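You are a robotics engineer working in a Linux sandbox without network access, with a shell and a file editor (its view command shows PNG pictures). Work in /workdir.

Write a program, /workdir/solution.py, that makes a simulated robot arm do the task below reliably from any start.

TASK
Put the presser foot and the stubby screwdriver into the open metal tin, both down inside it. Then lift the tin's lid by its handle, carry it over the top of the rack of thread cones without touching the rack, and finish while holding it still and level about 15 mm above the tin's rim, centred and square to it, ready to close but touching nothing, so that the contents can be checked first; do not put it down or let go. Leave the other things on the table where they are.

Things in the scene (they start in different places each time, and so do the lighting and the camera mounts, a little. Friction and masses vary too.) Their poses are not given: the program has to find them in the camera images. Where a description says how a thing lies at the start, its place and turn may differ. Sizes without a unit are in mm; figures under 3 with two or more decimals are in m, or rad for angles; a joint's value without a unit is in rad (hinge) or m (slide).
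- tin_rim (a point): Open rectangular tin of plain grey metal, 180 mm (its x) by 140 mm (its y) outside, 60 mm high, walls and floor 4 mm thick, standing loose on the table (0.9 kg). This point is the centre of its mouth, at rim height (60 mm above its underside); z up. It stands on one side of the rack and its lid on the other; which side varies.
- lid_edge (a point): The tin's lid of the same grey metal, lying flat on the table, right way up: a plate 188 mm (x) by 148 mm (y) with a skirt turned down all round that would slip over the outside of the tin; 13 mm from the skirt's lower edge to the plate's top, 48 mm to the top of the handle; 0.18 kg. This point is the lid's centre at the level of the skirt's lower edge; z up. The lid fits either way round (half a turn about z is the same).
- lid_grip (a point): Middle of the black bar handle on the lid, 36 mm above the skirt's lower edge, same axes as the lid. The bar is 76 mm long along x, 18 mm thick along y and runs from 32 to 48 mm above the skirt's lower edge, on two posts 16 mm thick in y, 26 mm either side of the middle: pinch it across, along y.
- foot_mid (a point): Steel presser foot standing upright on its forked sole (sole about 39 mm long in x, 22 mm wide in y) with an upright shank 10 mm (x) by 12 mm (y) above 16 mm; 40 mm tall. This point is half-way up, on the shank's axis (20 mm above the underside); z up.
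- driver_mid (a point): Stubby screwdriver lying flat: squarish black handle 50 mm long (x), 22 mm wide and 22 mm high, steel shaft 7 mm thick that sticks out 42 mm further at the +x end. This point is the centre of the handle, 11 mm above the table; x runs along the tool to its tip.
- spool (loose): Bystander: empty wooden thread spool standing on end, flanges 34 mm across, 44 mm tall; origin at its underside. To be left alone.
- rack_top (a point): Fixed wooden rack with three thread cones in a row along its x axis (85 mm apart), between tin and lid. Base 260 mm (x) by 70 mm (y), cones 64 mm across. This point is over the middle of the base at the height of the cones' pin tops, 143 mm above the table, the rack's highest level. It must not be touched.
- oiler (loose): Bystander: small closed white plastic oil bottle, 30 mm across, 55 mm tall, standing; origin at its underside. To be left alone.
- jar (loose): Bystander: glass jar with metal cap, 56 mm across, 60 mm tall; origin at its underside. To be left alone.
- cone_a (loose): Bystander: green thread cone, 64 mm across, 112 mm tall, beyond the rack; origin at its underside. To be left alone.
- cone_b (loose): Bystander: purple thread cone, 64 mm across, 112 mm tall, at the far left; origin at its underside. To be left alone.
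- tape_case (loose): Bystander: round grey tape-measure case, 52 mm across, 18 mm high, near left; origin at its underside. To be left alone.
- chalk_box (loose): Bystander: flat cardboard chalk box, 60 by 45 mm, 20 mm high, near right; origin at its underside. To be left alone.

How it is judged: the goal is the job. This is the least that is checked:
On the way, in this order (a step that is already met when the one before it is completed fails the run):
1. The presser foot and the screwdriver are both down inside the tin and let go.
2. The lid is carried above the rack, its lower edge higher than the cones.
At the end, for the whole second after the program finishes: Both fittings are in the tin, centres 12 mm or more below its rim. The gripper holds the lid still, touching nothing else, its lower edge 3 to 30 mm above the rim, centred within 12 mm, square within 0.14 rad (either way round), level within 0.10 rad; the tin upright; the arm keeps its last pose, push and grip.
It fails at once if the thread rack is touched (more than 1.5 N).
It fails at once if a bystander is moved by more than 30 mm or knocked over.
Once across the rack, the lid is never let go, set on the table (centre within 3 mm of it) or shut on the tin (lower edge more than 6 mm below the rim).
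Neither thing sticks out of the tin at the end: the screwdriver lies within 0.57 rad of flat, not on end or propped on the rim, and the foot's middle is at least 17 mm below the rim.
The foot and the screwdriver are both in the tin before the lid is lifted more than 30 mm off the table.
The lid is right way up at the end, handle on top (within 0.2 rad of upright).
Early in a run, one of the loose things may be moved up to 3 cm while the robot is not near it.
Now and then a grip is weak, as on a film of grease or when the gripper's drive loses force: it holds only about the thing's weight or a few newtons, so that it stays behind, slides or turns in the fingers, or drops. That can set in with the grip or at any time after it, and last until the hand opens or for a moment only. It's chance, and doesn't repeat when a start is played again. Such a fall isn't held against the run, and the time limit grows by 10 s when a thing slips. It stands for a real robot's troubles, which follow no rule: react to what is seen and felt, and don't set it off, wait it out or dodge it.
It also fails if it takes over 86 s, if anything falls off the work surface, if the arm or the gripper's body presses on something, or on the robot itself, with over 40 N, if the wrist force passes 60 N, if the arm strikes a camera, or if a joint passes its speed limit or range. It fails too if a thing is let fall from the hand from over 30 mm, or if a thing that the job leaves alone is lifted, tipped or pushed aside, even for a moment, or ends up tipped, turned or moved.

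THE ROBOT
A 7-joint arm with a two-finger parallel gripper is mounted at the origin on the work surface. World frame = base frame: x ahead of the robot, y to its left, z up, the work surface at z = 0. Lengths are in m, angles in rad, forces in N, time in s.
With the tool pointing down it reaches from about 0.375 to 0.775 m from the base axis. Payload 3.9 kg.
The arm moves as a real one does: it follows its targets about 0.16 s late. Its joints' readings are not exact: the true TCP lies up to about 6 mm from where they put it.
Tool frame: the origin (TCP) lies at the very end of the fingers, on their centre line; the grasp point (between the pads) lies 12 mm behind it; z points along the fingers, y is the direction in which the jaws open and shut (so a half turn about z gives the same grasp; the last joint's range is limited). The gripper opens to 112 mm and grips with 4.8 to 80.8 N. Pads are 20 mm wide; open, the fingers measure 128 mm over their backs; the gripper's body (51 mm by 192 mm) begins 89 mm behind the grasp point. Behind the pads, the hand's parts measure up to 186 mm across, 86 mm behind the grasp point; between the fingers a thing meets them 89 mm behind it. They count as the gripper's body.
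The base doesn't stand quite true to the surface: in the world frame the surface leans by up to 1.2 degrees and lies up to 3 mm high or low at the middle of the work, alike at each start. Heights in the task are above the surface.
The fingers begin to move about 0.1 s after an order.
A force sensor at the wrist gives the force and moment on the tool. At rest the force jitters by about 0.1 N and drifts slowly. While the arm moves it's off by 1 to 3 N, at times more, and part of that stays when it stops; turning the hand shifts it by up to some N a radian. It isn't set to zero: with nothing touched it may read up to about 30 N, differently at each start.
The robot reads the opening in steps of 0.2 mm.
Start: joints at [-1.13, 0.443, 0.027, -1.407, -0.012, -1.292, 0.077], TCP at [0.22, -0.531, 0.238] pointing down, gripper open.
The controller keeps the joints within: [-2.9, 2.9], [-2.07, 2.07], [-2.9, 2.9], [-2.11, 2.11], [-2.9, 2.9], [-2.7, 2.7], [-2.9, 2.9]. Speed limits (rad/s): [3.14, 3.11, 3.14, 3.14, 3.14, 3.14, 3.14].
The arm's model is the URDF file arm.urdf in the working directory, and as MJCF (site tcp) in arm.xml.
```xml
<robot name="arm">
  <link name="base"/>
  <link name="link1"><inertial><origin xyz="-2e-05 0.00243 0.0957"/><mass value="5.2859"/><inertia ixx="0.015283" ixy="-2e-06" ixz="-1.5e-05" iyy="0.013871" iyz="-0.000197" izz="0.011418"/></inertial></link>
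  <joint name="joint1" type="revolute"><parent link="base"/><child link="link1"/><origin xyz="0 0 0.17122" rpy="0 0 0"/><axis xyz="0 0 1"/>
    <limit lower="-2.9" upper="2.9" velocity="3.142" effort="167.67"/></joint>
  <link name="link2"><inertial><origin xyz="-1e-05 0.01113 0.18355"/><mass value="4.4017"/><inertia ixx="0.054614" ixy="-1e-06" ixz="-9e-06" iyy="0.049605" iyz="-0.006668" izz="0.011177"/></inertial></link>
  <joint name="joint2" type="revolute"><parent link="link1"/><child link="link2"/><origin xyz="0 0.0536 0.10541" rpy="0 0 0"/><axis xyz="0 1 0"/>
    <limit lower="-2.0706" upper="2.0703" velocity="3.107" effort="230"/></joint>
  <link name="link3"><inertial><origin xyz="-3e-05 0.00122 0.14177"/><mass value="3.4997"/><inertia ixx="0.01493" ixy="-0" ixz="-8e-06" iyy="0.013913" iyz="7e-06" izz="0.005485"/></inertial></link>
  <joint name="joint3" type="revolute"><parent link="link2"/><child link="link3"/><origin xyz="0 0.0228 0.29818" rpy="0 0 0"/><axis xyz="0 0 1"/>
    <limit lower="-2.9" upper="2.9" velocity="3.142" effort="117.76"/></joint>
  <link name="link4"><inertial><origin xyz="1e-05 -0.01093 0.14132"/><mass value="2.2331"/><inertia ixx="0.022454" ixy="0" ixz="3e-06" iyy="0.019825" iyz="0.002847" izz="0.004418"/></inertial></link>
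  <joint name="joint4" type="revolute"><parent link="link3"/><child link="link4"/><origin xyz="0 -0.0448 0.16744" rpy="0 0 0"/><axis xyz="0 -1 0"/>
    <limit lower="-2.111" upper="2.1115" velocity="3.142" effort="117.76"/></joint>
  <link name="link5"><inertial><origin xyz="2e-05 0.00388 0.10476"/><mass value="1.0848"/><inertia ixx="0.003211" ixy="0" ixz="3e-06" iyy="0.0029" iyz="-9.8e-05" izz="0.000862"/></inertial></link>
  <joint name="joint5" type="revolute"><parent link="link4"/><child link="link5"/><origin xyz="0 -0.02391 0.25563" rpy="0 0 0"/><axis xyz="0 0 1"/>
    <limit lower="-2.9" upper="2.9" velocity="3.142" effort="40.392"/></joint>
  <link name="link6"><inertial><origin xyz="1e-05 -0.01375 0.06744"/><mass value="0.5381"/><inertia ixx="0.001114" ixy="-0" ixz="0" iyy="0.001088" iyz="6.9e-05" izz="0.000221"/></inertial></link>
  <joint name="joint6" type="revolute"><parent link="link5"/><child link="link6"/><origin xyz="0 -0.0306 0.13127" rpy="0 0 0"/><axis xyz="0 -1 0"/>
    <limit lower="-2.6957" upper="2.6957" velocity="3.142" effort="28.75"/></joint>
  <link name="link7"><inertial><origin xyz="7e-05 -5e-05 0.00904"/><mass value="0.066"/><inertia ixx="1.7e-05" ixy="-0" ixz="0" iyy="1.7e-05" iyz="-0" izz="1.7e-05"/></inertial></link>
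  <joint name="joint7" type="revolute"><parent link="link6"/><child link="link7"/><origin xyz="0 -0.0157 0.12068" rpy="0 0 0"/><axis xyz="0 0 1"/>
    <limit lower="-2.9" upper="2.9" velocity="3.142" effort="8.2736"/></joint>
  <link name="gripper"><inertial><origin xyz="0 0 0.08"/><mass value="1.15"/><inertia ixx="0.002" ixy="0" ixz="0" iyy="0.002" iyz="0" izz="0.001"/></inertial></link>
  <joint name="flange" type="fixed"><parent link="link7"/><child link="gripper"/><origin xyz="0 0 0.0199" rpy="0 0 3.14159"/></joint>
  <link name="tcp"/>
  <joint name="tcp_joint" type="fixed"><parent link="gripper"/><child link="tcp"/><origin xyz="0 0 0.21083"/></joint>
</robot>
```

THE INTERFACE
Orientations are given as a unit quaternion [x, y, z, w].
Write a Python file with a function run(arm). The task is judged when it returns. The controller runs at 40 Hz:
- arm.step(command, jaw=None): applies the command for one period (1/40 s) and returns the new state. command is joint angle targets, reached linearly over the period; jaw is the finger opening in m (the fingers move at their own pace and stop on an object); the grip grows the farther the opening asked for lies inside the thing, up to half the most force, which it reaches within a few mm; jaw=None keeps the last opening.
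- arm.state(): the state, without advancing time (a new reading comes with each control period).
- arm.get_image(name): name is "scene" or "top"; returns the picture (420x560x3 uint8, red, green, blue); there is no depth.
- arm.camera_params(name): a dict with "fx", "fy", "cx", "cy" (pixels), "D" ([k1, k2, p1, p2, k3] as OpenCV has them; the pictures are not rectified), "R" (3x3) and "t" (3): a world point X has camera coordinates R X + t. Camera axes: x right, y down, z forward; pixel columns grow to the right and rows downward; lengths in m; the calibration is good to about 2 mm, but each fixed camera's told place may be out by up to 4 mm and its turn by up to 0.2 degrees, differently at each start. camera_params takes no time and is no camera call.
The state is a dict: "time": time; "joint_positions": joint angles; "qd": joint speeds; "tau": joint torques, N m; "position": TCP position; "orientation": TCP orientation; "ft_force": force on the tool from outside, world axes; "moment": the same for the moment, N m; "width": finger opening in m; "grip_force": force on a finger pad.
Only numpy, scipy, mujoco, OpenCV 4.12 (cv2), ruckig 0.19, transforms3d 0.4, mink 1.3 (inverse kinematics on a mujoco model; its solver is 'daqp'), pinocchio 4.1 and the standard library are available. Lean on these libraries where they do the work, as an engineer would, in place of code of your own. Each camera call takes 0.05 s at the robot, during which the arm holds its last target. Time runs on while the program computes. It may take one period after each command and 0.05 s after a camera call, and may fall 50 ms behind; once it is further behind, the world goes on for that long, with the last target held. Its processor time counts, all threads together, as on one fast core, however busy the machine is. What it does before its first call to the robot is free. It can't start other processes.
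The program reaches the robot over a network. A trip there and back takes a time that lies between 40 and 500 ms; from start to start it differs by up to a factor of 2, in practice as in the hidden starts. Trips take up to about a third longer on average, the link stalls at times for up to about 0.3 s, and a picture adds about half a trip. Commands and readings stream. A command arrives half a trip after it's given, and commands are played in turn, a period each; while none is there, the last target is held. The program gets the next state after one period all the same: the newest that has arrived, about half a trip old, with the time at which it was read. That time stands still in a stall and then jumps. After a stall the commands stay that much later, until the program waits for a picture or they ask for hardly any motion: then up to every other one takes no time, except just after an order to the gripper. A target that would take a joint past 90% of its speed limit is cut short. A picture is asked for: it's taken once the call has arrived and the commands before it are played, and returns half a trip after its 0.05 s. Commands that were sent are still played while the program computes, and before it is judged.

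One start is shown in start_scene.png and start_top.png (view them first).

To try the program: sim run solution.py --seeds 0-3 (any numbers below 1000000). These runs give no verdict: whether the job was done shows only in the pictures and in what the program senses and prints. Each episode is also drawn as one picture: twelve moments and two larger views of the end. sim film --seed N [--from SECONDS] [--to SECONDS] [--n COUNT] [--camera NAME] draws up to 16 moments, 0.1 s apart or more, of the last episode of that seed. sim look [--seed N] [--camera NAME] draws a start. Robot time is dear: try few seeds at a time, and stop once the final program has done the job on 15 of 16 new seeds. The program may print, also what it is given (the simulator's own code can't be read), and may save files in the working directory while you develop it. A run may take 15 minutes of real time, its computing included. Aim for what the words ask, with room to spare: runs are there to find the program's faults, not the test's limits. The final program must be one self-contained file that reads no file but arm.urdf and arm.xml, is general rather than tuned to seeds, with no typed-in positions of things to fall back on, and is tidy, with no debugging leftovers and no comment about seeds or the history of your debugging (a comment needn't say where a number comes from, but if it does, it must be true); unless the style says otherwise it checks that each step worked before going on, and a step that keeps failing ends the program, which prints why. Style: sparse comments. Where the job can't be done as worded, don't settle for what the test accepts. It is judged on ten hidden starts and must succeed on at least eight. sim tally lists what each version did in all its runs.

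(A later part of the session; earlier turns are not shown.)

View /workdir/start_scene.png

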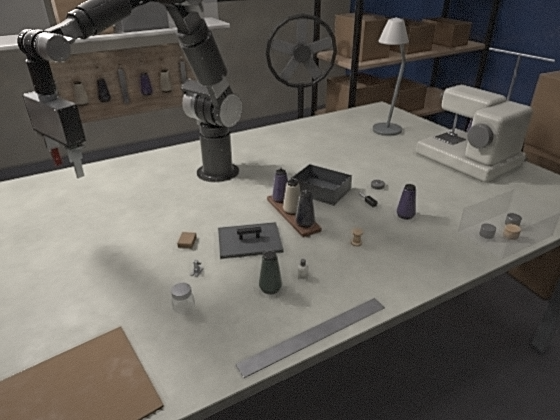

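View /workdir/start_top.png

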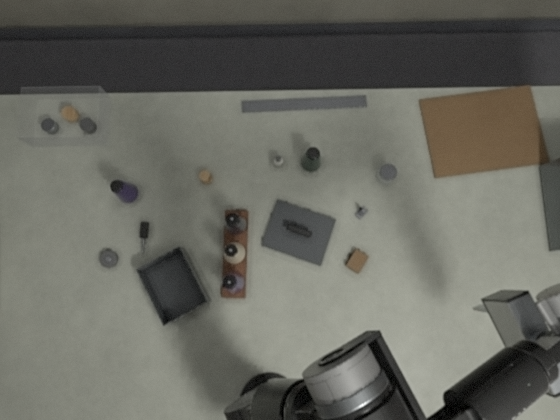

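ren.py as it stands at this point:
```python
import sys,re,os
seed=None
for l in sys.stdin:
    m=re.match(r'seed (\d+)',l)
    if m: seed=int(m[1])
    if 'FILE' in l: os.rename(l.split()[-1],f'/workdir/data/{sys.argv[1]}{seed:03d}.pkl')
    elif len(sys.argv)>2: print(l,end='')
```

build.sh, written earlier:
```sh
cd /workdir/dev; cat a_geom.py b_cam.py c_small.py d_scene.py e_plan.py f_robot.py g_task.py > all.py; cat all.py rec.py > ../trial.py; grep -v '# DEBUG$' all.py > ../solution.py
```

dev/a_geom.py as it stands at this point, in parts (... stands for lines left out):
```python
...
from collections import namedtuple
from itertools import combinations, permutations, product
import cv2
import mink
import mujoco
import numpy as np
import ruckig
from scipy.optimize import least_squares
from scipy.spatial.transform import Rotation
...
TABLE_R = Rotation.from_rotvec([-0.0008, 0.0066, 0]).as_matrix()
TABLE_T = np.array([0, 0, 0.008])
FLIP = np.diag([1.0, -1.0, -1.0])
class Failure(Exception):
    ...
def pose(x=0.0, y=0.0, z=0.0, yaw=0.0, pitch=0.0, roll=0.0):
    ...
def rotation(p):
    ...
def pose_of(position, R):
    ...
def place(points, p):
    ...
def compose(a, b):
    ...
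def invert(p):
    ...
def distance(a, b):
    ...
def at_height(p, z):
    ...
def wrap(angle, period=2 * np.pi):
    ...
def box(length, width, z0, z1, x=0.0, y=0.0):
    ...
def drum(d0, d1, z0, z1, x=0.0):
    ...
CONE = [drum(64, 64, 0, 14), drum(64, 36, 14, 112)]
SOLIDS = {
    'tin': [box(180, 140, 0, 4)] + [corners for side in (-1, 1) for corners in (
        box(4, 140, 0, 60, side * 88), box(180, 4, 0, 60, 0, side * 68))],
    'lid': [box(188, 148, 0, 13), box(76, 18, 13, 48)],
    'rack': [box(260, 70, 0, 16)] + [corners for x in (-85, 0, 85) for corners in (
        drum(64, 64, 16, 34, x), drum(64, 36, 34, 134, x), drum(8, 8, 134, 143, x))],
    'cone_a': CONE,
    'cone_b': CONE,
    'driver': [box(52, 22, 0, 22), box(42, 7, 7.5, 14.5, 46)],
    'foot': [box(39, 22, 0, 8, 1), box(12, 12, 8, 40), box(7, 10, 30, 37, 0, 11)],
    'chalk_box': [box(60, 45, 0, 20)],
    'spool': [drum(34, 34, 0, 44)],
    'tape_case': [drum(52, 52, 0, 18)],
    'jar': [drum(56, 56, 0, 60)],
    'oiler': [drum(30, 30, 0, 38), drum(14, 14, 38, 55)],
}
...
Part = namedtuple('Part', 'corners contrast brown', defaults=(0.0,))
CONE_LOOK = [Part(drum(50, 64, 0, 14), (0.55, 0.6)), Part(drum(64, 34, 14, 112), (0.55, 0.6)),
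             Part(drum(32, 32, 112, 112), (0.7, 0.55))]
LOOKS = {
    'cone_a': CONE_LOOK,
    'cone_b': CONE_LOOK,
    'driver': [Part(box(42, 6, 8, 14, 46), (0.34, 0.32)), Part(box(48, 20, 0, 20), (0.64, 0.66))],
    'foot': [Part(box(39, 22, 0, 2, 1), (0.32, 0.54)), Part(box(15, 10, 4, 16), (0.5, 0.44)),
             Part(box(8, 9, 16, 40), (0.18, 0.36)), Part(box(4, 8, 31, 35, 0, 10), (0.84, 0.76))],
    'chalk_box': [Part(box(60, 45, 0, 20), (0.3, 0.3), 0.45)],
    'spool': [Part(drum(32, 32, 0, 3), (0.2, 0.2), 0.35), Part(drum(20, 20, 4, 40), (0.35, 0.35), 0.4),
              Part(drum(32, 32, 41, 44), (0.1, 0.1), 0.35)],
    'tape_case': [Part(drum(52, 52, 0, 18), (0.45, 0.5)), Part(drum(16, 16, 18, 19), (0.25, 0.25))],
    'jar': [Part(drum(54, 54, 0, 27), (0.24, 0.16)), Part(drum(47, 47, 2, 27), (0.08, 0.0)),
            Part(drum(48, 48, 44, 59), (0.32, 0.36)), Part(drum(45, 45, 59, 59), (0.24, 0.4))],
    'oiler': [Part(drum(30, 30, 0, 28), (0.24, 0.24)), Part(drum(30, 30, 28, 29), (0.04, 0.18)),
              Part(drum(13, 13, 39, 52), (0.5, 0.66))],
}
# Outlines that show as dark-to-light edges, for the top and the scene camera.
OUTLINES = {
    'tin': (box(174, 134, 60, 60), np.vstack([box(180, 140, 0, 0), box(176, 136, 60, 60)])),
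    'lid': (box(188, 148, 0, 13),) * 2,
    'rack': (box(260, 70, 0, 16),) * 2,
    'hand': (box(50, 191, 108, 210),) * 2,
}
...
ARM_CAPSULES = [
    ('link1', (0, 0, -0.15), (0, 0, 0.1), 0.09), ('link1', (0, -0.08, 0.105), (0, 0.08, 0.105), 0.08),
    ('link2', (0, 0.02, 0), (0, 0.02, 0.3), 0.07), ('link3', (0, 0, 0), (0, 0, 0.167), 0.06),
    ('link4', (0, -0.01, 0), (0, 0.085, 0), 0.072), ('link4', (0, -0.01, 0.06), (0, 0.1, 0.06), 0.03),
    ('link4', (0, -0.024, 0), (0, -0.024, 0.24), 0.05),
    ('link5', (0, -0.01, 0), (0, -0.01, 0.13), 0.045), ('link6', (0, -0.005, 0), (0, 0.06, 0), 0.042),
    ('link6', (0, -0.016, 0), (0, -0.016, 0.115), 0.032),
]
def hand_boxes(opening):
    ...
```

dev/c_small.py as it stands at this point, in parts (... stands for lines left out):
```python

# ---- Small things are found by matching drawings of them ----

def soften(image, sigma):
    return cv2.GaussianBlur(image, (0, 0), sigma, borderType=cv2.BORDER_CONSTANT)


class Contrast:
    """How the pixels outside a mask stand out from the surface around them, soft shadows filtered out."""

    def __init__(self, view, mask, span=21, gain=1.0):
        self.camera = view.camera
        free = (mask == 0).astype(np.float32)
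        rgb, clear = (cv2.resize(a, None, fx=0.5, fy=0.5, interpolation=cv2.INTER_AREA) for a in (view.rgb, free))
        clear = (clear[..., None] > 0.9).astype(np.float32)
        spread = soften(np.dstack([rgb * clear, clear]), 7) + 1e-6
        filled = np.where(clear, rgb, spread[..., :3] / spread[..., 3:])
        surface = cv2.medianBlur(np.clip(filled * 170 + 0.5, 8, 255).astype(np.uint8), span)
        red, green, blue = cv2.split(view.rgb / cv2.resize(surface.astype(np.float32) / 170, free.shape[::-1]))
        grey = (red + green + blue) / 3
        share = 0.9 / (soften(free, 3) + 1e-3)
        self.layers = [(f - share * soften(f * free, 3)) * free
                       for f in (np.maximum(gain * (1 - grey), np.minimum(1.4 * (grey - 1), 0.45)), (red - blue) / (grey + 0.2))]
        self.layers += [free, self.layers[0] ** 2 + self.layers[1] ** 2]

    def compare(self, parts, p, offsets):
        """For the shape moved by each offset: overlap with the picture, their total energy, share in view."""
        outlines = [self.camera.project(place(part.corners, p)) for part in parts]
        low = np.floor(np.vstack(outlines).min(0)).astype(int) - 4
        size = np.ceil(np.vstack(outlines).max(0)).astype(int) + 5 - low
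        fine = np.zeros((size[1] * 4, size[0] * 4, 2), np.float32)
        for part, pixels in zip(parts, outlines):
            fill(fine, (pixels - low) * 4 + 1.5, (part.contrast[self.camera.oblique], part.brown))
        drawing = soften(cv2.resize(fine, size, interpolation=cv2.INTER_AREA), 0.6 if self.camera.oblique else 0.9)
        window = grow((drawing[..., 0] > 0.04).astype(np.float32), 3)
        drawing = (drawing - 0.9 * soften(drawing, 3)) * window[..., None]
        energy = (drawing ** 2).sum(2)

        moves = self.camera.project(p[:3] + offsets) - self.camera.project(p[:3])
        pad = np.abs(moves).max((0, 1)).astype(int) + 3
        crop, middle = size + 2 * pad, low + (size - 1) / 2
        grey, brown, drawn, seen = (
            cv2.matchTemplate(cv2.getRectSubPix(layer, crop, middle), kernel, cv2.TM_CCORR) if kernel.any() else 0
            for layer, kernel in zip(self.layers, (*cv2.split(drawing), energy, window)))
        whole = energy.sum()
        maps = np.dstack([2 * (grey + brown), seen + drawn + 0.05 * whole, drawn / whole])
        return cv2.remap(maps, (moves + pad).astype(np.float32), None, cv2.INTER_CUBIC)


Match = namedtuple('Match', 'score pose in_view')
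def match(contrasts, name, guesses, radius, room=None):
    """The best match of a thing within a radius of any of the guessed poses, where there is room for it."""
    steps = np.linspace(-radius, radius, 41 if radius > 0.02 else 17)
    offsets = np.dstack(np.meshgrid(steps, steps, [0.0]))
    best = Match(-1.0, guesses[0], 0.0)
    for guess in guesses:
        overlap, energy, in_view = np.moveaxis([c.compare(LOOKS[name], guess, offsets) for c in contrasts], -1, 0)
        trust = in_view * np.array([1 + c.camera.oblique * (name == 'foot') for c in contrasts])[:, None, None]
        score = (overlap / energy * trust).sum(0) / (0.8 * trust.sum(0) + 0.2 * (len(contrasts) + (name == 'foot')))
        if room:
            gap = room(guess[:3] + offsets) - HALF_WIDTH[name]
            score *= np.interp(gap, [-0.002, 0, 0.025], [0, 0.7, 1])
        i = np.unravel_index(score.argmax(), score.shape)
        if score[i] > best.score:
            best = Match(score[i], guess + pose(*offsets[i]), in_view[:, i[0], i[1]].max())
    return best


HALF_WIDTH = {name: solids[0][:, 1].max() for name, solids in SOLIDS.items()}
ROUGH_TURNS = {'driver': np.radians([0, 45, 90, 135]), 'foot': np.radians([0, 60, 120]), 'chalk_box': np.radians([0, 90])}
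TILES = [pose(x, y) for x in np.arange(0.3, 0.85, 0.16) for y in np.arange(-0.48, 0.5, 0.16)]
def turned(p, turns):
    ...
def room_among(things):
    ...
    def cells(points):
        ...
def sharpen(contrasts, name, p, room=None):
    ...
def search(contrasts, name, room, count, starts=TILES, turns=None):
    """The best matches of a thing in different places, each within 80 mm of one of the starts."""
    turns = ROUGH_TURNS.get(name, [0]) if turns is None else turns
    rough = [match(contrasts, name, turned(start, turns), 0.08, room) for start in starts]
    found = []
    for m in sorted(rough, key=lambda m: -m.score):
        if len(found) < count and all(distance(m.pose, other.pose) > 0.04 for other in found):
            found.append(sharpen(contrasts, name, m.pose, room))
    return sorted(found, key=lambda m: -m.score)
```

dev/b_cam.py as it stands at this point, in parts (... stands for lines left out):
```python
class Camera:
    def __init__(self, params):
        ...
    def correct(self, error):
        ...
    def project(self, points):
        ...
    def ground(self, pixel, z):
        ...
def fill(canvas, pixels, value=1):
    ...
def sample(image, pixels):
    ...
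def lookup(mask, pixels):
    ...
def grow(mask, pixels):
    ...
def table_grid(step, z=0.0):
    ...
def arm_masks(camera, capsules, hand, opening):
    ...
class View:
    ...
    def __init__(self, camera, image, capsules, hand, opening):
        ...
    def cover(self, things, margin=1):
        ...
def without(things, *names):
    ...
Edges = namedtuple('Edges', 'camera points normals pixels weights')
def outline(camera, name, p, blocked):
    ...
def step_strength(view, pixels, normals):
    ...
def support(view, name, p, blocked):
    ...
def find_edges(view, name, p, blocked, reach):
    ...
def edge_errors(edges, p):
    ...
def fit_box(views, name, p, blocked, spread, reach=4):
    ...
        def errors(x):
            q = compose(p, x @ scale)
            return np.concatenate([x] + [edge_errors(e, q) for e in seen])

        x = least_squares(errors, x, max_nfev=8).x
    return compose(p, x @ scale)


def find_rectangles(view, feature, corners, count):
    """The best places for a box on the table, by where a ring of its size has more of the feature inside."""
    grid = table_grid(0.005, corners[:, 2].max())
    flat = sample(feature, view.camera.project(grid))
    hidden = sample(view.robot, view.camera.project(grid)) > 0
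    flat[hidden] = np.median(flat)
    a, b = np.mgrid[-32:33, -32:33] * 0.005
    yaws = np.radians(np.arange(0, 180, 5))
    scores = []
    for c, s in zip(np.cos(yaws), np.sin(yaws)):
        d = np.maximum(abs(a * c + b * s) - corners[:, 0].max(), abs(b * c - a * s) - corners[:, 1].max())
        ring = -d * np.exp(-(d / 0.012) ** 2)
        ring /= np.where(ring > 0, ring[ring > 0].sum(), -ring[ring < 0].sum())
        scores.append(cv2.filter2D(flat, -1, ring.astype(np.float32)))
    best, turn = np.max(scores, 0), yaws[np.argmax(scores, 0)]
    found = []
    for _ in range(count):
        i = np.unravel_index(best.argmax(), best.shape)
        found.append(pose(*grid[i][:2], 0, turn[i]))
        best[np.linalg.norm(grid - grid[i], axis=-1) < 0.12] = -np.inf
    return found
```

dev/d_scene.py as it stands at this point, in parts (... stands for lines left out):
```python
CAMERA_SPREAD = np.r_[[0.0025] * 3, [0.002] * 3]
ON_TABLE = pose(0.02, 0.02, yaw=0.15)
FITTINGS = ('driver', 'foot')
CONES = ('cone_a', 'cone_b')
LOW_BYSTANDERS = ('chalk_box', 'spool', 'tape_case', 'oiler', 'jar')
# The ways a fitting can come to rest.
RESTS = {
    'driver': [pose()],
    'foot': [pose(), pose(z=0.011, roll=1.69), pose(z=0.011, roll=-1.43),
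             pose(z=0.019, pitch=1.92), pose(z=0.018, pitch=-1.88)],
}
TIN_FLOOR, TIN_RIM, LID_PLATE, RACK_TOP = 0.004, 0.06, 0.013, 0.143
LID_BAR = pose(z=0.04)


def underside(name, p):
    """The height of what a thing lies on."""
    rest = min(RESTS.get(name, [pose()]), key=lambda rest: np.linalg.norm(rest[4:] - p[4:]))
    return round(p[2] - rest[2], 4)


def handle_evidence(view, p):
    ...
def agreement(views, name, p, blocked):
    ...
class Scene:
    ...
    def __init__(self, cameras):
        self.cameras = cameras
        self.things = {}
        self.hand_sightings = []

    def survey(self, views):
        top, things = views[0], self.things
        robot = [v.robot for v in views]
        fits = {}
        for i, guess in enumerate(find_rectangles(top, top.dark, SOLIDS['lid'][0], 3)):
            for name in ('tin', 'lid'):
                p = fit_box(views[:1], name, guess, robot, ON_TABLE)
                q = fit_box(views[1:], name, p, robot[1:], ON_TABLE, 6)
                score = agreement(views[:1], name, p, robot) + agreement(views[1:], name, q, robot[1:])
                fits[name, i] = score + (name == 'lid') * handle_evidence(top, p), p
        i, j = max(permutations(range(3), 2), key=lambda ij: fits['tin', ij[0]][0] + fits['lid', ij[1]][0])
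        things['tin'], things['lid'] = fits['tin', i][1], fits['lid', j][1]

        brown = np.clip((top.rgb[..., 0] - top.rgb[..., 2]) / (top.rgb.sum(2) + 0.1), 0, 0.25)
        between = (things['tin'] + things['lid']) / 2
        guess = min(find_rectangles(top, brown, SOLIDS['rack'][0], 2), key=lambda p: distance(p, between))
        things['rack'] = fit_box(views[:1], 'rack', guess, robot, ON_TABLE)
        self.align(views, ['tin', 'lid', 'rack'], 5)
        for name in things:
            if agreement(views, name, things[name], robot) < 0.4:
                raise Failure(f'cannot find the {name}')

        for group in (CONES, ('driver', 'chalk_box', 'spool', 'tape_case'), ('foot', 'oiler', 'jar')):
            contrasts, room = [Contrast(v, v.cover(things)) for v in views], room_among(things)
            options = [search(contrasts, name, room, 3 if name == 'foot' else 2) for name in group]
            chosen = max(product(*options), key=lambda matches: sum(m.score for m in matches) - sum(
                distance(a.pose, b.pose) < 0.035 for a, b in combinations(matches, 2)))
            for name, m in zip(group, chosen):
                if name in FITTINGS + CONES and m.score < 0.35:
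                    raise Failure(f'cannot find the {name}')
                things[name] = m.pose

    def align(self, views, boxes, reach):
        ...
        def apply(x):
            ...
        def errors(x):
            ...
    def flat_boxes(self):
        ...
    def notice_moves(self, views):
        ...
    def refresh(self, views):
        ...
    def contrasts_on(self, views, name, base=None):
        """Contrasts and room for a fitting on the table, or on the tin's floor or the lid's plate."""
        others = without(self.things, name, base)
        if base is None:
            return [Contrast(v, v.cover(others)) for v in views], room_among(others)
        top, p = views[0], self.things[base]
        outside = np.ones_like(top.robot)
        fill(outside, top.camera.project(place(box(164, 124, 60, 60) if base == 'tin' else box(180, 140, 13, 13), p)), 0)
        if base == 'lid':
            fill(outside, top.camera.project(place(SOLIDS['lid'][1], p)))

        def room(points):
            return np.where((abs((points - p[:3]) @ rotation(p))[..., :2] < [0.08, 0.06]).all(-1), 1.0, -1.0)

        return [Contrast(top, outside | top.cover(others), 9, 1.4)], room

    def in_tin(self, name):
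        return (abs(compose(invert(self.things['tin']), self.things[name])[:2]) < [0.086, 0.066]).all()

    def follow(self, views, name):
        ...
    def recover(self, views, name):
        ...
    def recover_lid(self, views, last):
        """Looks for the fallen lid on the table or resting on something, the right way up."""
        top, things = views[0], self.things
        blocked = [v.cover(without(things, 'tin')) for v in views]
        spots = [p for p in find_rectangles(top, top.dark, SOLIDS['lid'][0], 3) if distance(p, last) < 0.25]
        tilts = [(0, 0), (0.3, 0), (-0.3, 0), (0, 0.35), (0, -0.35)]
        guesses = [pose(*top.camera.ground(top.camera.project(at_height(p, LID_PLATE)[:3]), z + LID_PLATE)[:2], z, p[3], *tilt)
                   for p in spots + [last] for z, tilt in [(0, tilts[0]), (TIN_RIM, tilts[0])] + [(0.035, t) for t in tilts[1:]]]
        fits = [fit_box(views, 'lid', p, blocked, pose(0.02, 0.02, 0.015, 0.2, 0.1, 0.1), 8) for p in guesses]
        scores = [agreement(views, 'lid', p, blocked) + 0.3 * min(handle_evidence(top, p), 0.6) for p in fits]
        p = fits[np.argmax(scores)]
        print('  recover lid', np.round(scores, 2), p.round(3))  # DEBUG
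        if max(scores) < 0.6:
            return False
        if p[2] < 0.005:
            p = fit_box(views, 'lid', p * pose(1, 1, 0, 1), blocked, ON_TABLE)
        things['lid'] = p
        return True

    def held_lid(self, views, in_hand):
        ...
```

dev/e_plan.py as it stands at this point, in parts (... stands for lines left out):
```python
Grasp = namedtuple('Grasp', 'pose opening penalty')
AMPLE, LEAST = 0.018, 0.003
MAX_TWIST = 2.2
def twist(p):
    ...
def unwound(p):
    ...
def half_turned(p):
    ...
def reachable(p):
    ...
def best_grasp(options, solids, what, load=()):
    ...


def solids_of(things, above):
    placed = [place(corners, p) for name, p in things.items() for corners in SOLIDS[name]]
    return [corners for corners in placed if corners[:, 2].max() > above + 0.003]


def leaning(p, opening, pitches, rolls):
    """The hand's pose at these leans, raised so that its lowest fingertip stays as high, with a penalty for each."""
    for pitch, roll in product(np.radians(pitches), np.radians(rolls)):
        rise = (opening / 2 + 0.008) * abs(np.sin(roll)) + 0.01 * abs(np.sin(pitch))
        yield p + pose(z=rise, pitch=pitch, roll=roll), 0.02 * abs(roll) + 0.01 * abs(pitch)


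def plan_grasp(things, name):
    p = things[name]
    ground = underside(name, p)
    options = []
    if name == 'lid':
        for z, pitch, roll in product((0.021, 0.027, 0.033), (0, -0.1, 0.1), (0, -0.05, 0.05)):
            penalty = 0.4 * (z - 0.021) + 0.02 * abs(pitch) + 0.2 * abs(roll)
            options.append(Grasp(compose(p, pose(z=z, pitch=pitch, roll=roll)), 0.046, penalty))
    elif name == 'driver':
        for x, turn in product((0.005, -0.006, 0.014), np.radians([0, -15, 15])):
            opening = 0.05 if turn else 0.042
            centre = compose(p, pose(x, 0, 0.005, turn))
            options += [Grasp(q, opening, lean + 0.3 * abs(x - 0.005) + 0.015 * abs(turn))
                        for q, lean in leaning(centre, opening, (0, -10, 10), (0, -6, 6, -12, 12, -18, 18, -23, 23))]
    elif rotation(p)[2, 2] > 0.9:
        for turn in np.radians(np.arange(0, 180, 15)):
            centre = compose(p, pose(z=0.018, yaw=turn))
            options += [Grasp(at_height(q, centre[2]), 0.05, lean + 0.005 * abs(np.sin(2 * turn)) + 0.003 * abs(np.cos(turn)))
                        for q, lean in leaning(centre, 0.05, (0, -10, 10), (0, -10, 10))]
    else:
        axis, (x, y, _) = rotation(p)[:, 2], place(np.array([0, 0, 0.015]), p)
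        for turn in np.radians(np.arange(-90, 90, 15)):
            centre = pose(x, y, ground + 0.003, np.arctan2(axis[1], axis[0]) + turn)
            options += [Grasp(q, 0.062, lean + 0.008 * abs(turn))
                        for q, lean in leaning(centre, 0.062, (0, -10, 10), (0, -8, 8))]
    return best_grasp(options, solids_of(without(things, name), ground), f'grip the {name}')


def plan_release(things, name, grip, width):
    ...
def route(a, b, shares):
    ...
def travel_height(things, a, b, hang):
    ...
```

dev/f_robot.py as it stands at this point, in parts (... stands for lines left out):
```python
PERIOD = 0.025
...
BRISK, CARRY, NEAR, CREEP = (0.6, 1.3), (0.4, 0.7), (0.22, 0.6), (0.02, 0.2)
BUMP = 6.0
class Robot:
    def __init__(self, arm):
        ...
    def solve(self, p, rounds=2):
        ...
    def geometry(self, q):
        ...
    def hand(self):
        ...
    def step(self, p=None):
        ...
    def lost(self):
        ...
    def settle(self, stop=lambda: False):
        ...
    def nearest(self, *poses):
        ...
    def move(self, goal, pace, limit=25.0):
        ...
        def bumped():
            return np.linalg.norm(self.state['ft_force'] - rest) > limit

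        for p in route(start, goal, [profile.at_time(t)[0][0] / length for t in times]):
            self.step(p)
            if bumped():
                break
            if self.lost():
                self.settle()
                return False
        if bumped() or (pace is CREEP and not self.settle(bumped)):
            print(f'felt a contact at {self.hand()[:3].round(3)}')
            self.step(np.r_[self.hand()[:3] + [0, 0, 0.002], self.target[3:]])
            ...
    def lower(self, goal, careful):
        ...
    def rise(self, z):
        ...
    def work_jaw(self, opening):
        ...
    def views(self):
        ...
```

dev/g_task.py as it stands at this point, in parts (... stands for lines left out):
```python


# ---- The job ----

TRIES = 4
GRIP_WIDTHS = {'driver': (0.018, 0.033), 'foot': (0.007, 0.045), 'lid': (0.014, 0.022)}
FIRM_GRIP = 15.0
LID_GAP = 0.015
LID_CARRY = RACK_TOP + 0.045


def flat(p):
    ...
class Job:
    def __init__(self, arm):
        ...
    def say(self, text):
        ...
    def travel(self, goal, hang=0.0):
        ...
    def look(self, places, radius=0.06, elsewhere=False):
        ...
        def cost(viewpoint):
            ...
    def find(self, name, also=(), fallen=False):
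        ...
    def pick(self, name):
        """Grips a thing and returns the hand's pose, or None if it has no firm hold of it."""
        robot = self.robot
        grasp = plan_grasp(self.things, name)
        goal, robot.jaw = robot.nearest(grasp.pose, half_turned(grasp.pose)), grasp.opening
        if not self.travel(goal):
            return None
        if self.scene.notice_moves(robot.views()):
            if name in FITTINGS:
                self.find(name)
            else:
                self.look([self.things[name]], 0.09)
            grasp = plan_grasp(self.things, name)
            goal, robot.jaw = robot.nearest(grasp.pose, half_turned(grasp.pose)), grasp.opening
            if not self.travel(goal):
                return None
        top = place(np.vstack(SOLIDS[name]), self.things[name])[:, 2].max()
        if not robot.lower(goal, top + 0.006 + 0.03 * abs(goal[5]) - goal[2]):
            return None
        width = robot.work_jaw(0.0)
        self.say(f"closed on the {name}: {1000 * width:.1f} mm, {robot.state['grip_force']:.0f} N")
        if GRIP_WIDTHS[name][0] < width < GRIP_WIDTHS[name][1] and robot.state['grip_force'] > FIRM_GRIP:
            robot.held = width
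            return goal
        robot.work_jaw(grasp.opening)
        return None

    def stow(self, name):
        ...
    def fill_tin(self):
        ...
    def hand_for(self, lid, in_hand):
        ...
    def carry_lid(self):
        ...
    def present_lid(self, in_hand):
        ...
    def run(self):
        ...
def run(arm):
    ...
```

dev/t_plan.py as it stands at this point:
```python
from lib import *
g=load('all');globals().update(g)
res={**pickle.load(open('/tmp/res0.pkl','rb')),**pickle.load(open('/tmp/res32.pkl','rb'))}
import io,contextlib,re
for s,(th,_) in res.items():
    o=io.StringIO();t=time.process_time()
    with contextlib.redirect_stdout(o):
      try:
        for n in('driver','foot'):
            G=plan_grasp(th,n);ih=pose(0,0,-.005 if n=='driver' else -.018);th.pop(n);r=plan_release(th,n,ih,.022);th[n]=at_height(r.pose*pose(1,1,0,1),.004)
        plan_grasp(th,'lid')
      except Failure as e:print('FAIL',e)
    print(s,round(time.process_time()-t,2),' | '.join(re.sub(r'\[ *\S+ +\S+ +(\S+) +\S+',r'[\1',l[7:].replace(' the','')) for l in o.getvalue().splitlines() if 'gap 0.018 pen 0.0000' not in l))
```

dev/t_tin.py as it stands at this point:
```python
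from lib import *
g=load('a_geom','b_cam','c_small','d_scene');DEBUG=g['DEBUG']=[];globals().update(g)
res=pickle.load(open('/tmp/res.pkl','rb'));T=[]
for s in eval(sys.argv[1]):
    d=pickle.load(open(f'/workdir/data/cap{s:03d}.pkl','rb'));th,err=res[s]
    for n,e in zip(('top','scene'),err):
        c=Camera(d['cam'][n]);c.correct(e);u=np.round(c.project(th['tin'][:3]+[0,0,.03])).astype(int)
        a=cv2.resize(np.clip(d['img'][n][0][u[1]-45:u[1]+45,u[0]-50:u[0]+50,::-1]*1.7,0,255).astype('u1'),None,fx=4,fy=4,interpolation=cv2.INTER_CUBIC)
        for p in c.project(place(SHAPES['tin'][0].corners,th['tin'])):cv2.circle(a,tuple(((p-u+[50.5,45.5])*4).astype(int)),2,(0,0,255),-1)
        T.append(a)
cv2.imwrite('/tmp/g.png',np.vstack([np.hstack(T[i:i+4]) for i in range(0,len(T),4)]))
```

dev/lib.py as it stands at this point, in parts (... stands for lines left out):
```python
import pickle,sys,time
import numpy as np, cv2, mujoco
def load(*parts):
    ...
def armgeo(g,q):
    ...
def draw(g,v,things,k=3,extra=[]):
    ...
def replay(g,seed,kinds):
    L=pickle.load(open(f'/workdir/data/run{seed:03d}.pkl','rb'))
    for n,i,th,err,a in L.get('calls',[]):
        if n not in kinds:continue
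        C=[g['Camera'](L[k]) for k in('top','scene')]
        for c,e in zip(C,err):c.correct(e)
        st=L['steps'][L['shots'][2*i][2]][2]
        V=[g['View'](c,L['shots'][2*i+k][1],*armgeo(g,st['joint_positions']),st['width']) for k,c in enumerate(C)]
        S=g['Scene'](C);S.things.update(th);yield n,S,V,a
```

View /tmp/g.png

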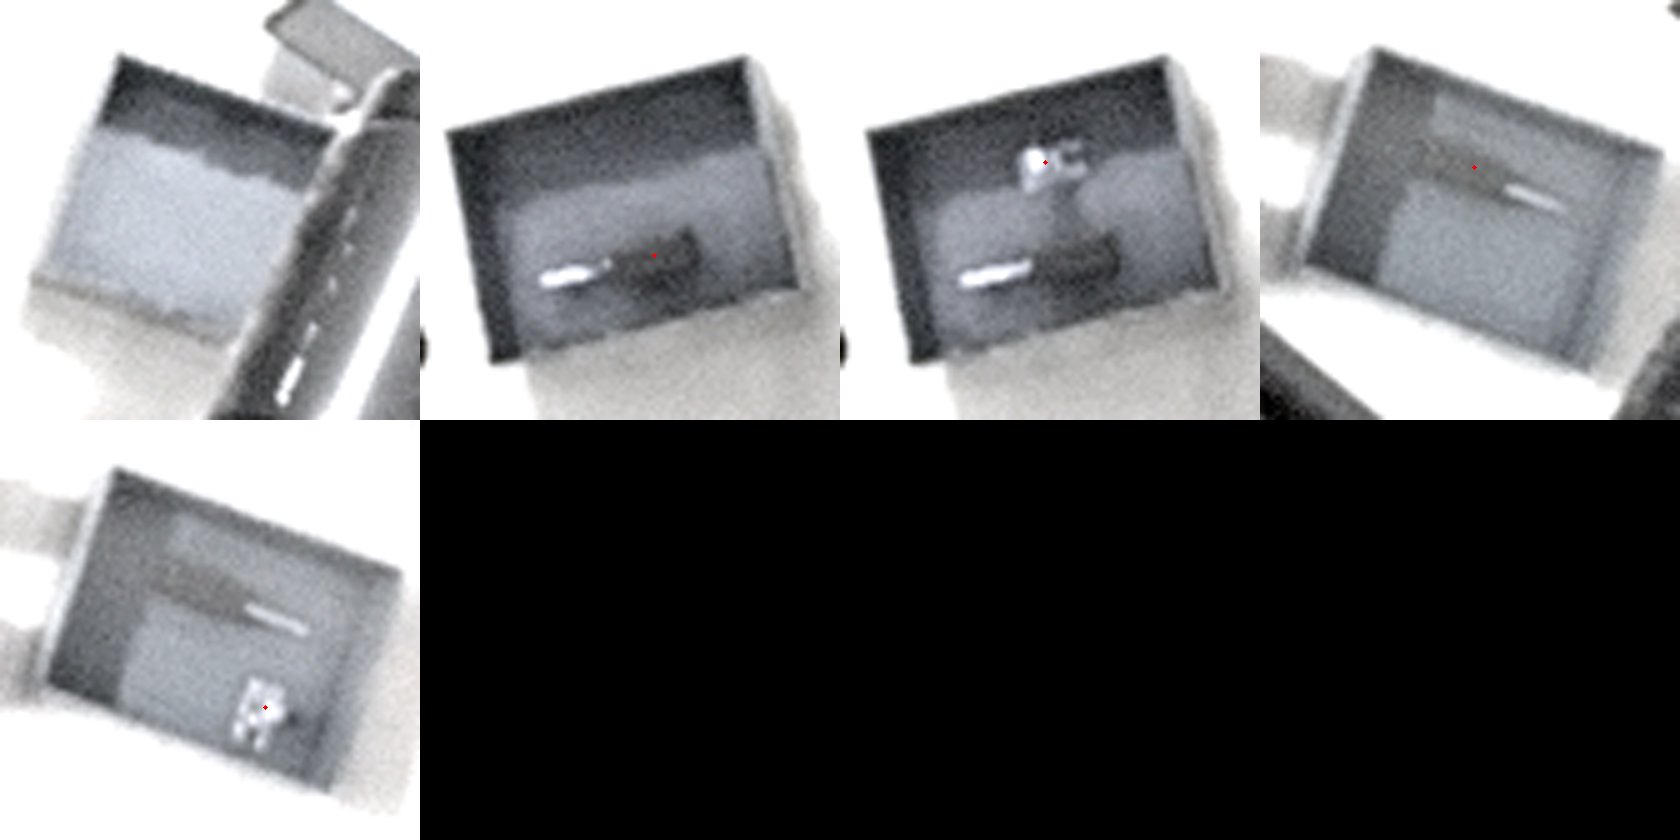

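```bash
cd /workdir/dev; python - <<'E'
s=open('a_geom.py').read()
s=s.replace("# Outlines that show","""# Seen from the top on the tin's dark metal, steel is lighter than its ground: negative contrast.
LOOKS_ON_METAL = {
    'driver': [Part(box(42, 6, 8, 14, 46), (-0.55,)), Part(box(48, 20, 0, 20), (0.15,))],
    'foot': [Part(box(39, 22, 0, 2, 1), (-0.35,)), Part(box(12, 11, 4, 40), (-0.5,))],
}
# Outlines that show""")
open('a_geom.py','w').write(s)
s=open('c_small.py').read()
s=s.replace("mask, span=21, gain=1.0):\n        self.camera = view.camera","mask, on_metal=False):\n        self.camera, self.looks = view.camera, LOOKS_ON_METAL if on_metal else LOOKS").replace(".astype(np.uint8), span)",".astype(np.uint8), 11 if on_metal else 21)")
s=s.replace("""        self.layers = [(f - share * soften(f * free, 3)) * free
                       for f in (np.maximum(gain * (1 - grey), np.minimum(1.4 * (grey - 1), 0.45)), (red - blue) / (grey + 0.2))]
""","""        contrast = np.clip(1 - grey, -0.55, 0.2) if on_metal else np.maximum(1 - grey, np.minimum(1.4 * (grey - 1), 0.45))
        brown = 0 * grey if on_metal else (red - blue) / (grey + 0.2)
        self.layers = [(layer - share * soften(layer * free, 3)) * free for layer in (contrast, brown)]
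""")
s=s.replace("def compare(self, parts, p, offsets):","def compare(self, name, p, offsets):").replace("        outlines = [self.camera","        parts = self.looks[name]\n        outlines = [self.camera").replace("c.compare(LOOKS[name],","c.compare(name,").replace("(drawing[..., 0] > 0.04)","(abs(drawing[..., 0]) > 0.04)")
open('c_small.py','w').write(s)
s=open('b_cam.py').read()
s=s.replace("def find_rectangles(view, feature, corners, count):","def find_rectangles(view, feature, corners, count, around=None):").replace("    found = []\n    for _ in range(count):","    if around is not None:\n        best[np.linalg.norm(grid[..., :2] - around[:2], axis=-1) > 0.25] = -np.inf\n    found = []\n    for _ in range(count):")
open('b_cam.py','w').write(s)
s=open('d_scene.py').read()
s=s.replace("top.cover(others), 9, 1.4)","top.cover(others), True)")
s=s.replace("guess = min(find_rectangles(top, brown, SOLIDS['rack'][0], 2), key=lambda p: distance(p, between))","guess, = find_rectangles(top, brown, SOLIDS['rack'][0], 1, between)")
s=s.replace("spots = [p for p in find_rectangles(top, top.dark, SOLIDS['lid'][0], 3) if distance(p, last) < 0.25]","spots = find_rectangles(top, top.dark, SOLIDS['lid'][0], 2, last)")
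open('d_scene.py','w').write(s)
s=open('e_plan.py').read()
a=s.index("def leaning");b=s.index("def plan_grasp")
s=s[:a]+'''def leaning(p, ground, opening, pitches, rolls):
    """The hand's pose at these leans, raised if need be to keep the fingertips off the ground, each with a penalty."""
    for pitch, roll in product(np.radians(pitches), np.radians(rolls)):
        dip = (opening / 2 + 0.008) * abs(np.sin(roll)) + 0.01 * abs(np.sin(pitch))
        yield (at_height(p, max(p[2], ground + dip + 0.0022)) + pose(pitch=pitch, roll=roll),
               0.015 * abs(roll) + 0.09 * roll ** 2 + 0.01 * abs(pitch))


'''+s[b:]
s=s.replace("leaning(centre, ","leaning(centre, ground, ").replace("opening = 0.05 if turn else 0.042","opening = 0.046 if turn else 0.039").replace("(0, -6, 6, -12, 12, -18, 18, -23, 23)","range(-21, 22, 3)").replace("Grasp(at_height(q, centre[2]), 0.05","Grasp(q, 0.05")
open('e_plan.py','w').write(s)
s=open('f_robot.py').read()
s=s.replace("[0, 0, 0.002]","[0, 0, 0.01]");open('f_robot.py','w').write(s)
s=open('g_task.py').read()
s=s.replace("width = robot.work_jaw(0.0)","width = robot.work_jaw(GRIP_WIDTHS[name][0] - 0.001)").replace("            robot.held = width\n","            robot.held, robot.jaw = width, 0.0\n").replace("'foot': (0.007, 0.045), 'lid': (0.014, 0.022)","'foot': (0.005, 0.045), 'lid': (0.013, 0.022)")
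open('g_task.py','w').write(s)
E
sh build.sh; cat > t_metal.py <<'E'
from lib import *
g=load('all');globals().update(g)
for sd in eval(sys.argv[1]):
  for n,S,V,a in replay(g,sd,('follow',)):
    if S.in_tin(a[0]):print(sd,end='');S.follow(V,a[0])
if len(sys.argv)>2:
  res={**pickle.load(open('/tmp/res0.pkl','rb')),**pickle.load(open('/tmp/res32.pkl','rb'))};R={}
  for s,(th,err) in res.items():
    d=pickle.load(open(f'/workdir/data/cap{s:03d}.pkl','rb'));c=Camera(d['cam']['top']);c.correct(err[0]);V=[View(c,d['img']['top'][0],*armgeo(g,Q0),.112)]
    S=Scene([c]);S.things.update(th)
    for base,h in(('tin',.004),('lid',.013)):
      for n in FITTINGS:
        cs,room=S.contrasts_on(V,n,base);R.setdefault((base,n),[]).append(search(cs,n,room,2,[th[base]*pose(1,1)+pose(z=h)+r for r in RESTS[n]],np.radians(np.arange(0,360,45)))[0].score)
  for k,v in R.items():print(k,np.sort(v)[[32,-6,-3,-2,-1]].round(2))
E
OMP_NUM_THREADS=1 python t_metal.py "[22,24]" 1; python t_plan.py | grep -E "grip driver|FAIL" | cut -d'|' -f1
```

```text
22  follow driver inside=True 0.66 1.00 [ 0.001 -0.     0.     0.     0.     0.   ]
22  follow foot inside=True 0.50 1.00 [-0.001  0.001  0.     0.     0.     0.   ]
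24  follow driver inside=True 0.61 1.00 [-0.002  0.008  0.     0.     0.     0.   ]
24  follow foot inside=True 0.54 0.99 [-0.003  0.002  0.    -0.07   0.     0.   ]
('tin', 'driver') [0.49 0.59 0.6  0.6  0.63]
('tin', 'foot') [0.49 0.57 0.58 0.59 0.59]
('lid', 'driver') [0.32 0.36 0.37 0.38 0.39]
('lid', 'foot') [0.28 0.33 0.36 0.36 0.37]
3 0.14 grip driver gap 0.018 pen 0.0039 [0.005 0.    0.   ] 
5 0.14 grip driver gap 0.018 pen 0.0046 [0.007  0.    -0.157] 
12 0.16 grip driver gap 0.017 pen 0.0057 [0.005 -0.175  0.   ] 
14 0.16 grip driver gap 0.018 pen 0.0102 [0.009  0.175 0.157] 
19 0.14 grip driver gap 0.018 pen 0.0010 [0.005  0.    -0.052] 
21 0.16 grip driver gap 0.018 pen 0.0057 [0.005  0.175  0.   ] 
23 0.14 grip driver gap 0.017 pen 0.0090 [0.005  -0.175  0.   ] 
25 0.12 grip driver gap 0.018 pen 0.0028 [0.005 -0.175 -0.052] 
26 0.11 grip driver gap 0.017 pen 0.0067 [0.006  0.175  0.052] 
30 0.11 grip driver gap 0.017 pen 0.0046 [0.007  0.     0.157] 
31 0.1 grip driver gap 0.017 pen 0.0067 [0.006 0.175 0.052] 
44 0.12 grip driver gap 0.014 pen 0.0050 [0.005  -0.175  0.   ] 
48 0.14 grip driver gap 0.018 pen 0.0017 [0.005 -0.175  0.   ] 
57 0.16 grip driver gap 0.018 pen 0.0017 [0.005 -0.175  0.   ] 
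60 0.14 grip driver gap 0.011 pen 0.0026 [0.005  0.    -0.105] 
61 0.15 grip driver gap 0.018 pen 0.0067 [0.006  0.175 -0.052]
```

```bash
cd /workdir/dev; python - <<'E'
s=open('c_small.py').read()
a=s.index("class Contrast:");b=s.index("    def compare")
s=s[:a]+'''class Contrast:
    """How the pixels outside a mask stand out from the surface around them, soft shadows filtered out.

    On the tin's metal, which has hard shadows, only what also differs from a picture of the bare metal counts.
    """

    def __init__(self, view, mask, bare=None):
        self.camera, self.looks = view.camera, LOOKS if bare is None else LOOKS_ON_METAL
        free = (mask == 0).astype(np.float32)
        rgb, clear = (cv2.resize(a, None, fx=0.5, fy=0.5, interpolation=cv2.INTER_AREA) for a in (view.rgb, free))
        clear = (clear[..., None] > 0.9).astype(np.float32)
        spread = soften(np.dstack([rgb * clear, clear]), 7) + 1e-6
        filled = np.where(clear, rgb, spread[..., :3] / spread[..., 3:])
        surface = cv2.medianBlur(np.clip(filled * 170 + 0.5, 8, 255).astype(np.uint8), 21 if bare is None else 11)
        red, green, blue = cv2.split(view.rgb / cv2.resize(surface.astype(np.float32) / 170, free.shape[::-1]))
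        grey = (red + green + blue) / 3
        if bare is None:
            contrast, brown = np.maximum(1 - grey, np.minimum(1.4 * (grey - 1), 0.45)), (red - blue) / (grey + 0.2)
        else:
            change = 1 - view.rgb.mean(2) / (bare.mean(2) + 1e-3)
            contrast, brown = np.clip(1 - grey, np.clip(change, -0.55, 0), np.clip(change, 0, 0.2)), 0 * grey
        share = 0.9 / (soften(free, 3) + 1e-3)
        self.layers = [(layer - share * soften(layer * free, 3)) * free for layer in (contrast, brown)]
        self.layers += [free, self.layers[0] ** 2 + self.layers[1] ** 2]

'''+s[b:]
open('c_small.py','w').write(s)
s=open('d_scene.py').read()
a=s.index("        outside = np.ones_like");b=s.index("        if base == 'lid':")
s=s[:a]+'''        now = top.camera.project(place(METAL_AREAS[base], p))
        image, then = self.bare[base]
        bare = cv2.warpAffine(image, np.linalg.lstsq(np.c_[then, np.ones(8)], now, rcond=None)[0].T, image.shape[1::-1])
        outside = np.ones_like(top.robot)
        fill(outside, now, 0)
'''+s[b:]
s=s.replace("top.cover(others), True)","top.cover(others), bare)").replace("        self.hand_sightings = []\n","        self.hand_sightings = []\n        self.bare = {}\n")
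s=s.replace("""                raise Failure(f'cannot find the {name}')

        for group""","""                raise Failure(f'cannot find the {name}')
        self.bare = {name: (top.rgb, top.camera.project(place(area, things[name]))) for name, area in METAL_AREAS.items()}

        for group""").replace("LID_BAR = pose(z=0.04)\n","LID_BAR = pose(z=0.04)\nMETAL_AREAS = {'tin': box(164, 124, 60, 60), 'lid': box(180, 140, 13, 13)}\n")
open('d_scene.py','w').write(s)
s=open('lib.py').read()
s=s.replace("S.things.update(th);yield","""S.things.update(th)
        _,_,t0,e0,_=L['calls'][0];c0=g['Camera'](L['top']);c0.correct(e0[0]);v0=g['View'](c0,L['shots'][0][1],*armgeo(g,Q0),.112)
        S.bare={k:(v0.rgb,c0.project(g['place'](A,t0[k]))) for k,A in g['METAL_AREAS'].items()}
        yield""");open('lib.py','w').write(s)
E
sh build.sh; cat > t_metal.py <<'E'
from lib import *
g=load('all');globals().update(g)
for sd in eval(sys.argv[1]):
  for n,S,V,a in replay(g,sd,('follow','recover')):
    nm=a[0]
    if S.in_tin(nm):print(sd,end='');S.follow(V,nm)
    elif len(sys.argv)>2:
        cs,room=S.contrasts_on(V,nm,'tin');print(sd,'   absent',nm,round(float(search(cs,nm,room,2,[S.things['tin']*pose(1,1)+pose(z=.004)+r for r in RESTS[nm]],np.radians(np.arange(0,360,45)))[0].score),2))
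E
OMP_NUM_THREADS=1 python t_metal.py "[21,22,23,24]" 1; cd ..; sim run trial.py --seeds 21,23,14,31 | python ren.py run v
```

```text
21    absent driver 0.13
21    absent driver 0.2
22    absent driver 0.14
22    absent driver 0.17
22  follow driver inside=True 0.68 1.00 [0.001 0.    0.    0.    0.    0.   ]
22    absent foot 0.22
22  follow foot inside=True 0.53 1.00 [ 0.001  0.001  0.    -0.07   0.     0.   ]
23    absent driver 0.0
23    absent driver 0.0
23    absent driver 0.11
23    absent driver 0.15
23    absent driver 0.12
23    absent driver 0.12
24    absent driver 0.21
24  follow driver inside=True 0.55 1.00 [-0.002  0.007  0.     0.     0.     0.   ]
24    absent foot 0.14
24  follow foot inside=True 0.54 0.99 [-0.003  0.001  0.    -0.07   0.     0.   ]
seed 21: ran (61.0 s, 4.48 s of it while the program computed)
  peaks (forces smoothed over 0.04 s; joint_speed as a share of its limit): {'wrist_N': 3.85, 'joint_speed': 0.48}
  printed:
      0.3 s  found everything
      follow driver inside=False 0.83 1.00 [-0.  0.  0.  0.  0.  0.]
      plan grip the driver gap 0.018 pen 0.0057 [ 0.606  0.158  0.005 -0.017  0.175  0.   ]
    the lid has moved by 22 mm
      follow driver inside=False 0.82 1.00 [-0.001  0.001  0.     0.     0.     0.   ]
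      plan grip the driver gap 0.018 pen 0.0067 [ 0.605  0.159  0.006 -0.017  0.175 -0.052]
     14.0 s  closed on the driver: 21.9 mm, 40 N
      plan put down the driver gap 0.013 pen 0.0044 [ 0.377  0.252  0.014 -0.139  0.175  0.14 ]
      follow driver inside=True 0.52 1.00 [ 0.002 -0.006  0.     0.279  0.     0.   ]
     25.8 s  the driver is in the tin
      follow foot inside=False 0.87 1.00 [-0.001 -0.001  0.     0.     0.     0.   ]
      plan grip the foot gap 0.018 pen 0.0000 [ 0.629 -0.227  0.018 -0.663  0.     0.   ]
     32.0 s  closed on the foot: 9.8 mm, 40 N
      plan put down the foot gap 0.013 pen 0.0007 [ 0.413  0.189  0.024  1.432 -0.     0.   ]
      follow foot inside=True 0.42 1.00 [3.000e-03 2.000e-03 0.000e+00 3.142e+00 0.000e+00 0.000e+00]
     43.4 s  the foot is in the tin
      plan grip the lid gap 0.018 pen 0.0000 [ 0.421 -0.147  0.021  0.567 -0.     0.   ]
     49.5 s  closed on the lid: 17.6 mm, 40 N
      held [[34.0, 34.0], [82.0, 82.0]] [ 0.001  0.001 -0.    -0.002 -0.005 -0.002]
     53.1 s  the lid is over the rack
      held [[78.0, 78.0], [81.0, 81.0]] [ 0.001 -0.002 -0.001 -0.003 -0.003 -0.002]
      held [[70.0, 70.0], [45.0, 46.0]] [ 0.    -0.001 -0.001 -0.002  0.01  -0.001]
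      held [[69.0, 69.0], [27.0, 27.0]] [-0.    -0.001 -0.    -0.     0.002 -0.   ]
     59.6 s  holding the lid 15 mm above the rim, 1 mm off centre
seed 23: ran (60.21 s, 3.72 s of it while the program computed)
  peaks (forces smoothed over 0.04 s; joint_speed as a share of its limit): {'wrist_N': 3.07, 'joint_speed': 0.62}
  printed:
      0.3 s  found everything
      follow driver inside=False 0.86 1.00 [ 0.001 -0.001  0.     0.     0.     0.   ]
      plan grip the driver gap 0.018 pen 0.0090 [ 0.689 -0.143  0.005  2.67  -0.175  0.   ]
    the lid has moved by 16 mm
      follow driver inside=False 0.86 1.00 [-0.001  0.001  0.     0.     0.     0.   ]
      plan grip the driver gap 0.017 pen 0.0100 [ 0.689 -0.142  0.006  2.67  -0.175 -0.052]
     13.3 s  closed on the driver: 22.7 mm, 38 N
      plan put down the driver gap 0.010 pen 0.0014 [ 0.462 -0.265  0.012 -1.635  0.175  0.   ]
      follow driver inside=True 0.72 0.99 [-3.000e-03 -5.000e-03  0.000e+00  6.074e+00  0.000e+00  0.000e+00]
     25.3 s  the driver is in the tin
      follow foot inside=False 0.78 1.00 [0. 0. 0. 0. 0. 0.]
      plan grip the foot gap 0.018 pen 0.0000 [0.62  0.106 0.018 1.78  0.    0.   ]
     31.5 s  closed on the foot: 9.8 mm, 40 N
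      plan put down the foot gap 0.013 pen 0.0000 [ 0.53  -0.24   0.024 -1.902 -0.     0.   ]
      follow foot inside=True 0.41 1.00 [ 2.000e-03 -1.000e-03  0.000e+00  3.072e+00  0.000e+00  0.000e+00]
     42.7 s  the foot is in the tin
      plan grip the lid gap 0.018 pen 0.0000 [ 0.488  0.192  0.021  2.788 -0.     0.   ]
     48.9 s  closed on the lid: 17.6 mm, 40 N
      held [[79.0, 79.0], [86.0, 86.0]] [ 0.    -0.001 -0.001 -0.004 -0.002 -0.001]
     52.6 s  the lid is over the rack
      held [[14.0, 14.0], [97.0, 97.0]] [-0.001 -0.    -0.    -0.001  0.     0.002]
      held [[7.0, 7.0], [65.0, 65.0]] [-0.    -0.     0.    -0.001 -0.001  0.   ]
      held [[6.0, 6.0], [62.0, 62.0]] [-0.    -0.     0.    -0.     0.002 -0.   ]
     58.7 s  holding the lid 15 mm above the rim, 0 mm off centre
seed 14: ran (70.62 s, 3.69 s of it while the program computed)
  peaks (forces smoothed over 0.04 s; joint_speed as a share of its limit): {'wrist_N': 3.66, 'joint_speed': 0.7}
  printed:
      0.3 s  found everything
      follow driver inside=False 0.73 1.00 [-0.001  0.001  0.     0.07   0.     0.   ]
      plan grip the driver gap 0.018 pen 0.0102 [0.589 0.194 0.009 2.95  0.175 0.157]
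    the lid has moved by 16 mm
      follow driver inside=False 0.73 1.00 [ 0.001 -0.001  0.    -0.07   0.     0.   ]
      plan grip the driver gap 0.018 pen 0.0102 [0.591 0.194 0.009 2.88  0.175 0.157]
     12.4 s  closed on the driver: 22.5 mm, 39 N
      plan put down the driver gap 0.011 pen 0.0012 [ 0.403  0.281  0.015 -0.44  -0.175  0.   ]
      follow driver inside=True 0.40 1.00 [-3.000e-03 -6.000e-03  0.000e+00  6.004e+00  0.000e+00  0.000e+00]
     24.1 s  the driver is in the tin
      follow foot inside=False 0.79 1.00 [0. 0. 0. 0. 0. 0.]
      plan grip the foot gap 0.018 pen 0.0000 [ 0.614 -0.179  0.018  1.361  0.     0.   ]
     30.3 s  closed on the foot: 9.8 mm, 40 N
      plan put down the foot gap 0.013 pen 0.0001 [ 0.367  0.238  0.024 -0.705 -0.     0.   ]
     31.6 s  the foot slipped out
      recover [(0.8, [0.607, -0.177, 0.0, 6.004, 0.0, 0.0]), (0.4, [0.637, -0.312, 0.011, 0.0, 0.0, 1.69]), (0.18, [0.384, -0.131, 0.024, 3.211, 0.0, 1.69])]
      plan grip the foot gap 0.018 pen 0.0000 [ 0.607 -0.177  0.018  1.292  0.     0.   ]
     42.5 s  closed on the foot: 9.8 mm, 40 N
      plan put down the foot gap 0.013 pen 0.0002 [ 0.401  0.209  0.024 -0.708 -0.     0.   ]
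      follow foot inside=True 0.46 0.99 [ 1.000e-03 -2.000e-03  0.000e+00  3.142e+00  0.000e+00  0.000e+00]
     53.8 s  the foot is in the tin
      plan grip the lid gap 0.018 pen 0.0000 [ 0.422 -0.113  0.021  1.987 -0.     0.   ]
     59.5 s  closed on the lid: 17.6 mm, 40 N
      held [[28.0, 28.0], [79.0, 79.0]] [ 0.001 -0.    -0.001 -0.002 -0.005  0.001]
     63.0 s  the lid is over the rack
      held [[48.0, 52.0], [73.0, 74.0]] [ 0.002 -0.001 -0.001 -0.002 -0.    -0.   ]
      held [[41.0, 42.0], [40.0, 40.0]] [ 0.001 -0.001  0.    -0.     0.004 -0.   ]
      held [[45.0, 45.0], [36.0, 36.0]] [ 0.001 -0.    -0.     0.     0.01   0.   ]
     69.2 s  holding the lid 15 mm above the rim, 1 mm off centre
seed 31: ran (60.61 s, 2.37 s of it while the program computed)
  peaks (forces smoothed over 0.04 s; joint_speed as a share of its limit): {'wrist_N': 3.49, 'joint_speed': 0.75}
  printed:
      0.4 s  found everything
      follow driver inside=False 0.59 0.99 [0.001 0.001 0.    0.    0.    0.   ]
      plan grip the driver gap 0.017 pen 0.0067 [0.427 0.033 0.006 1.902 0.175 0.052]
     10.1 s  closed on the driver: 22.3 mm, 39 N
      plan put down the driver gap 0.011 pen 0.0055 [ 0.401 -0.206  0.014 -1.202 -0.175 -0.14 ]
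      follow driver inside=True 0.59 0.97 [-0.005  0.022  0.     0.209  0.     0.   ]
     22.4 s  the driver is in the tin
      follow foot inside=False 0.80 1.00 [-0.001  0.001  0.     0.07   0.     0.   ]
      plan grip the foot gap 0.018 pen 0.0000 [ 0.517  0.486  0.018 -3.037  0.     0.   ]
     28.6 s  closed on the foot: 9.8 mm, 40 N
      plan put down the foot gap 0.013 pen 0.0007 [ 0.473 -0.208  0.024 -2.508 -0.     0.   ]
      follow foot inside=True 0.56 1.00 [-1.000e-03 -2.000e-03  0.000e+00  3.142e+00  0.000e+00  0.000e+00]
     41.2 s  the foot is in the tin
      plan grip the lid gap 0.018 pen 0.0000 [ 0.485  0.196  0.021  1.658 -0.     0.   ]
     47.7 s  closed on the lid: 17.6 mm, 40 N
      held [[74.0, 74.0], [96.0, 96.0]] [ 0.001 -0.    -0.001  0.001  0.009 -0.003]
     51.1 s  the lid is over the rack
      held [[3.0, 15.0], [74.0, 76.0]] [-0.    -0.     0.001  0.    -0.005  0.003]
      held [[2.0, 12.0], [59.0, 60.0]] [-0.    -0.    -0.     0.001 -0.009  0.001]
      held [[3.0, 14.0], [47.0, 47.0]] [ 0.    -0.    -0.     0.001 -0.008 -0.   ]
     59.2 s  holding the lid 15 mm above the rim, 0 mm off centre
seed 14 drawn, picture: /workdir/pics/film_83_14.png
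seed 21 drawn, picture: /workdir/pics/film_83_21.png
seed 23 drawn, picture: /workdir/pics/film_83_23.png
seed 31 drawn, picture: /workdir/pics/film_83_31.png
4 run
```

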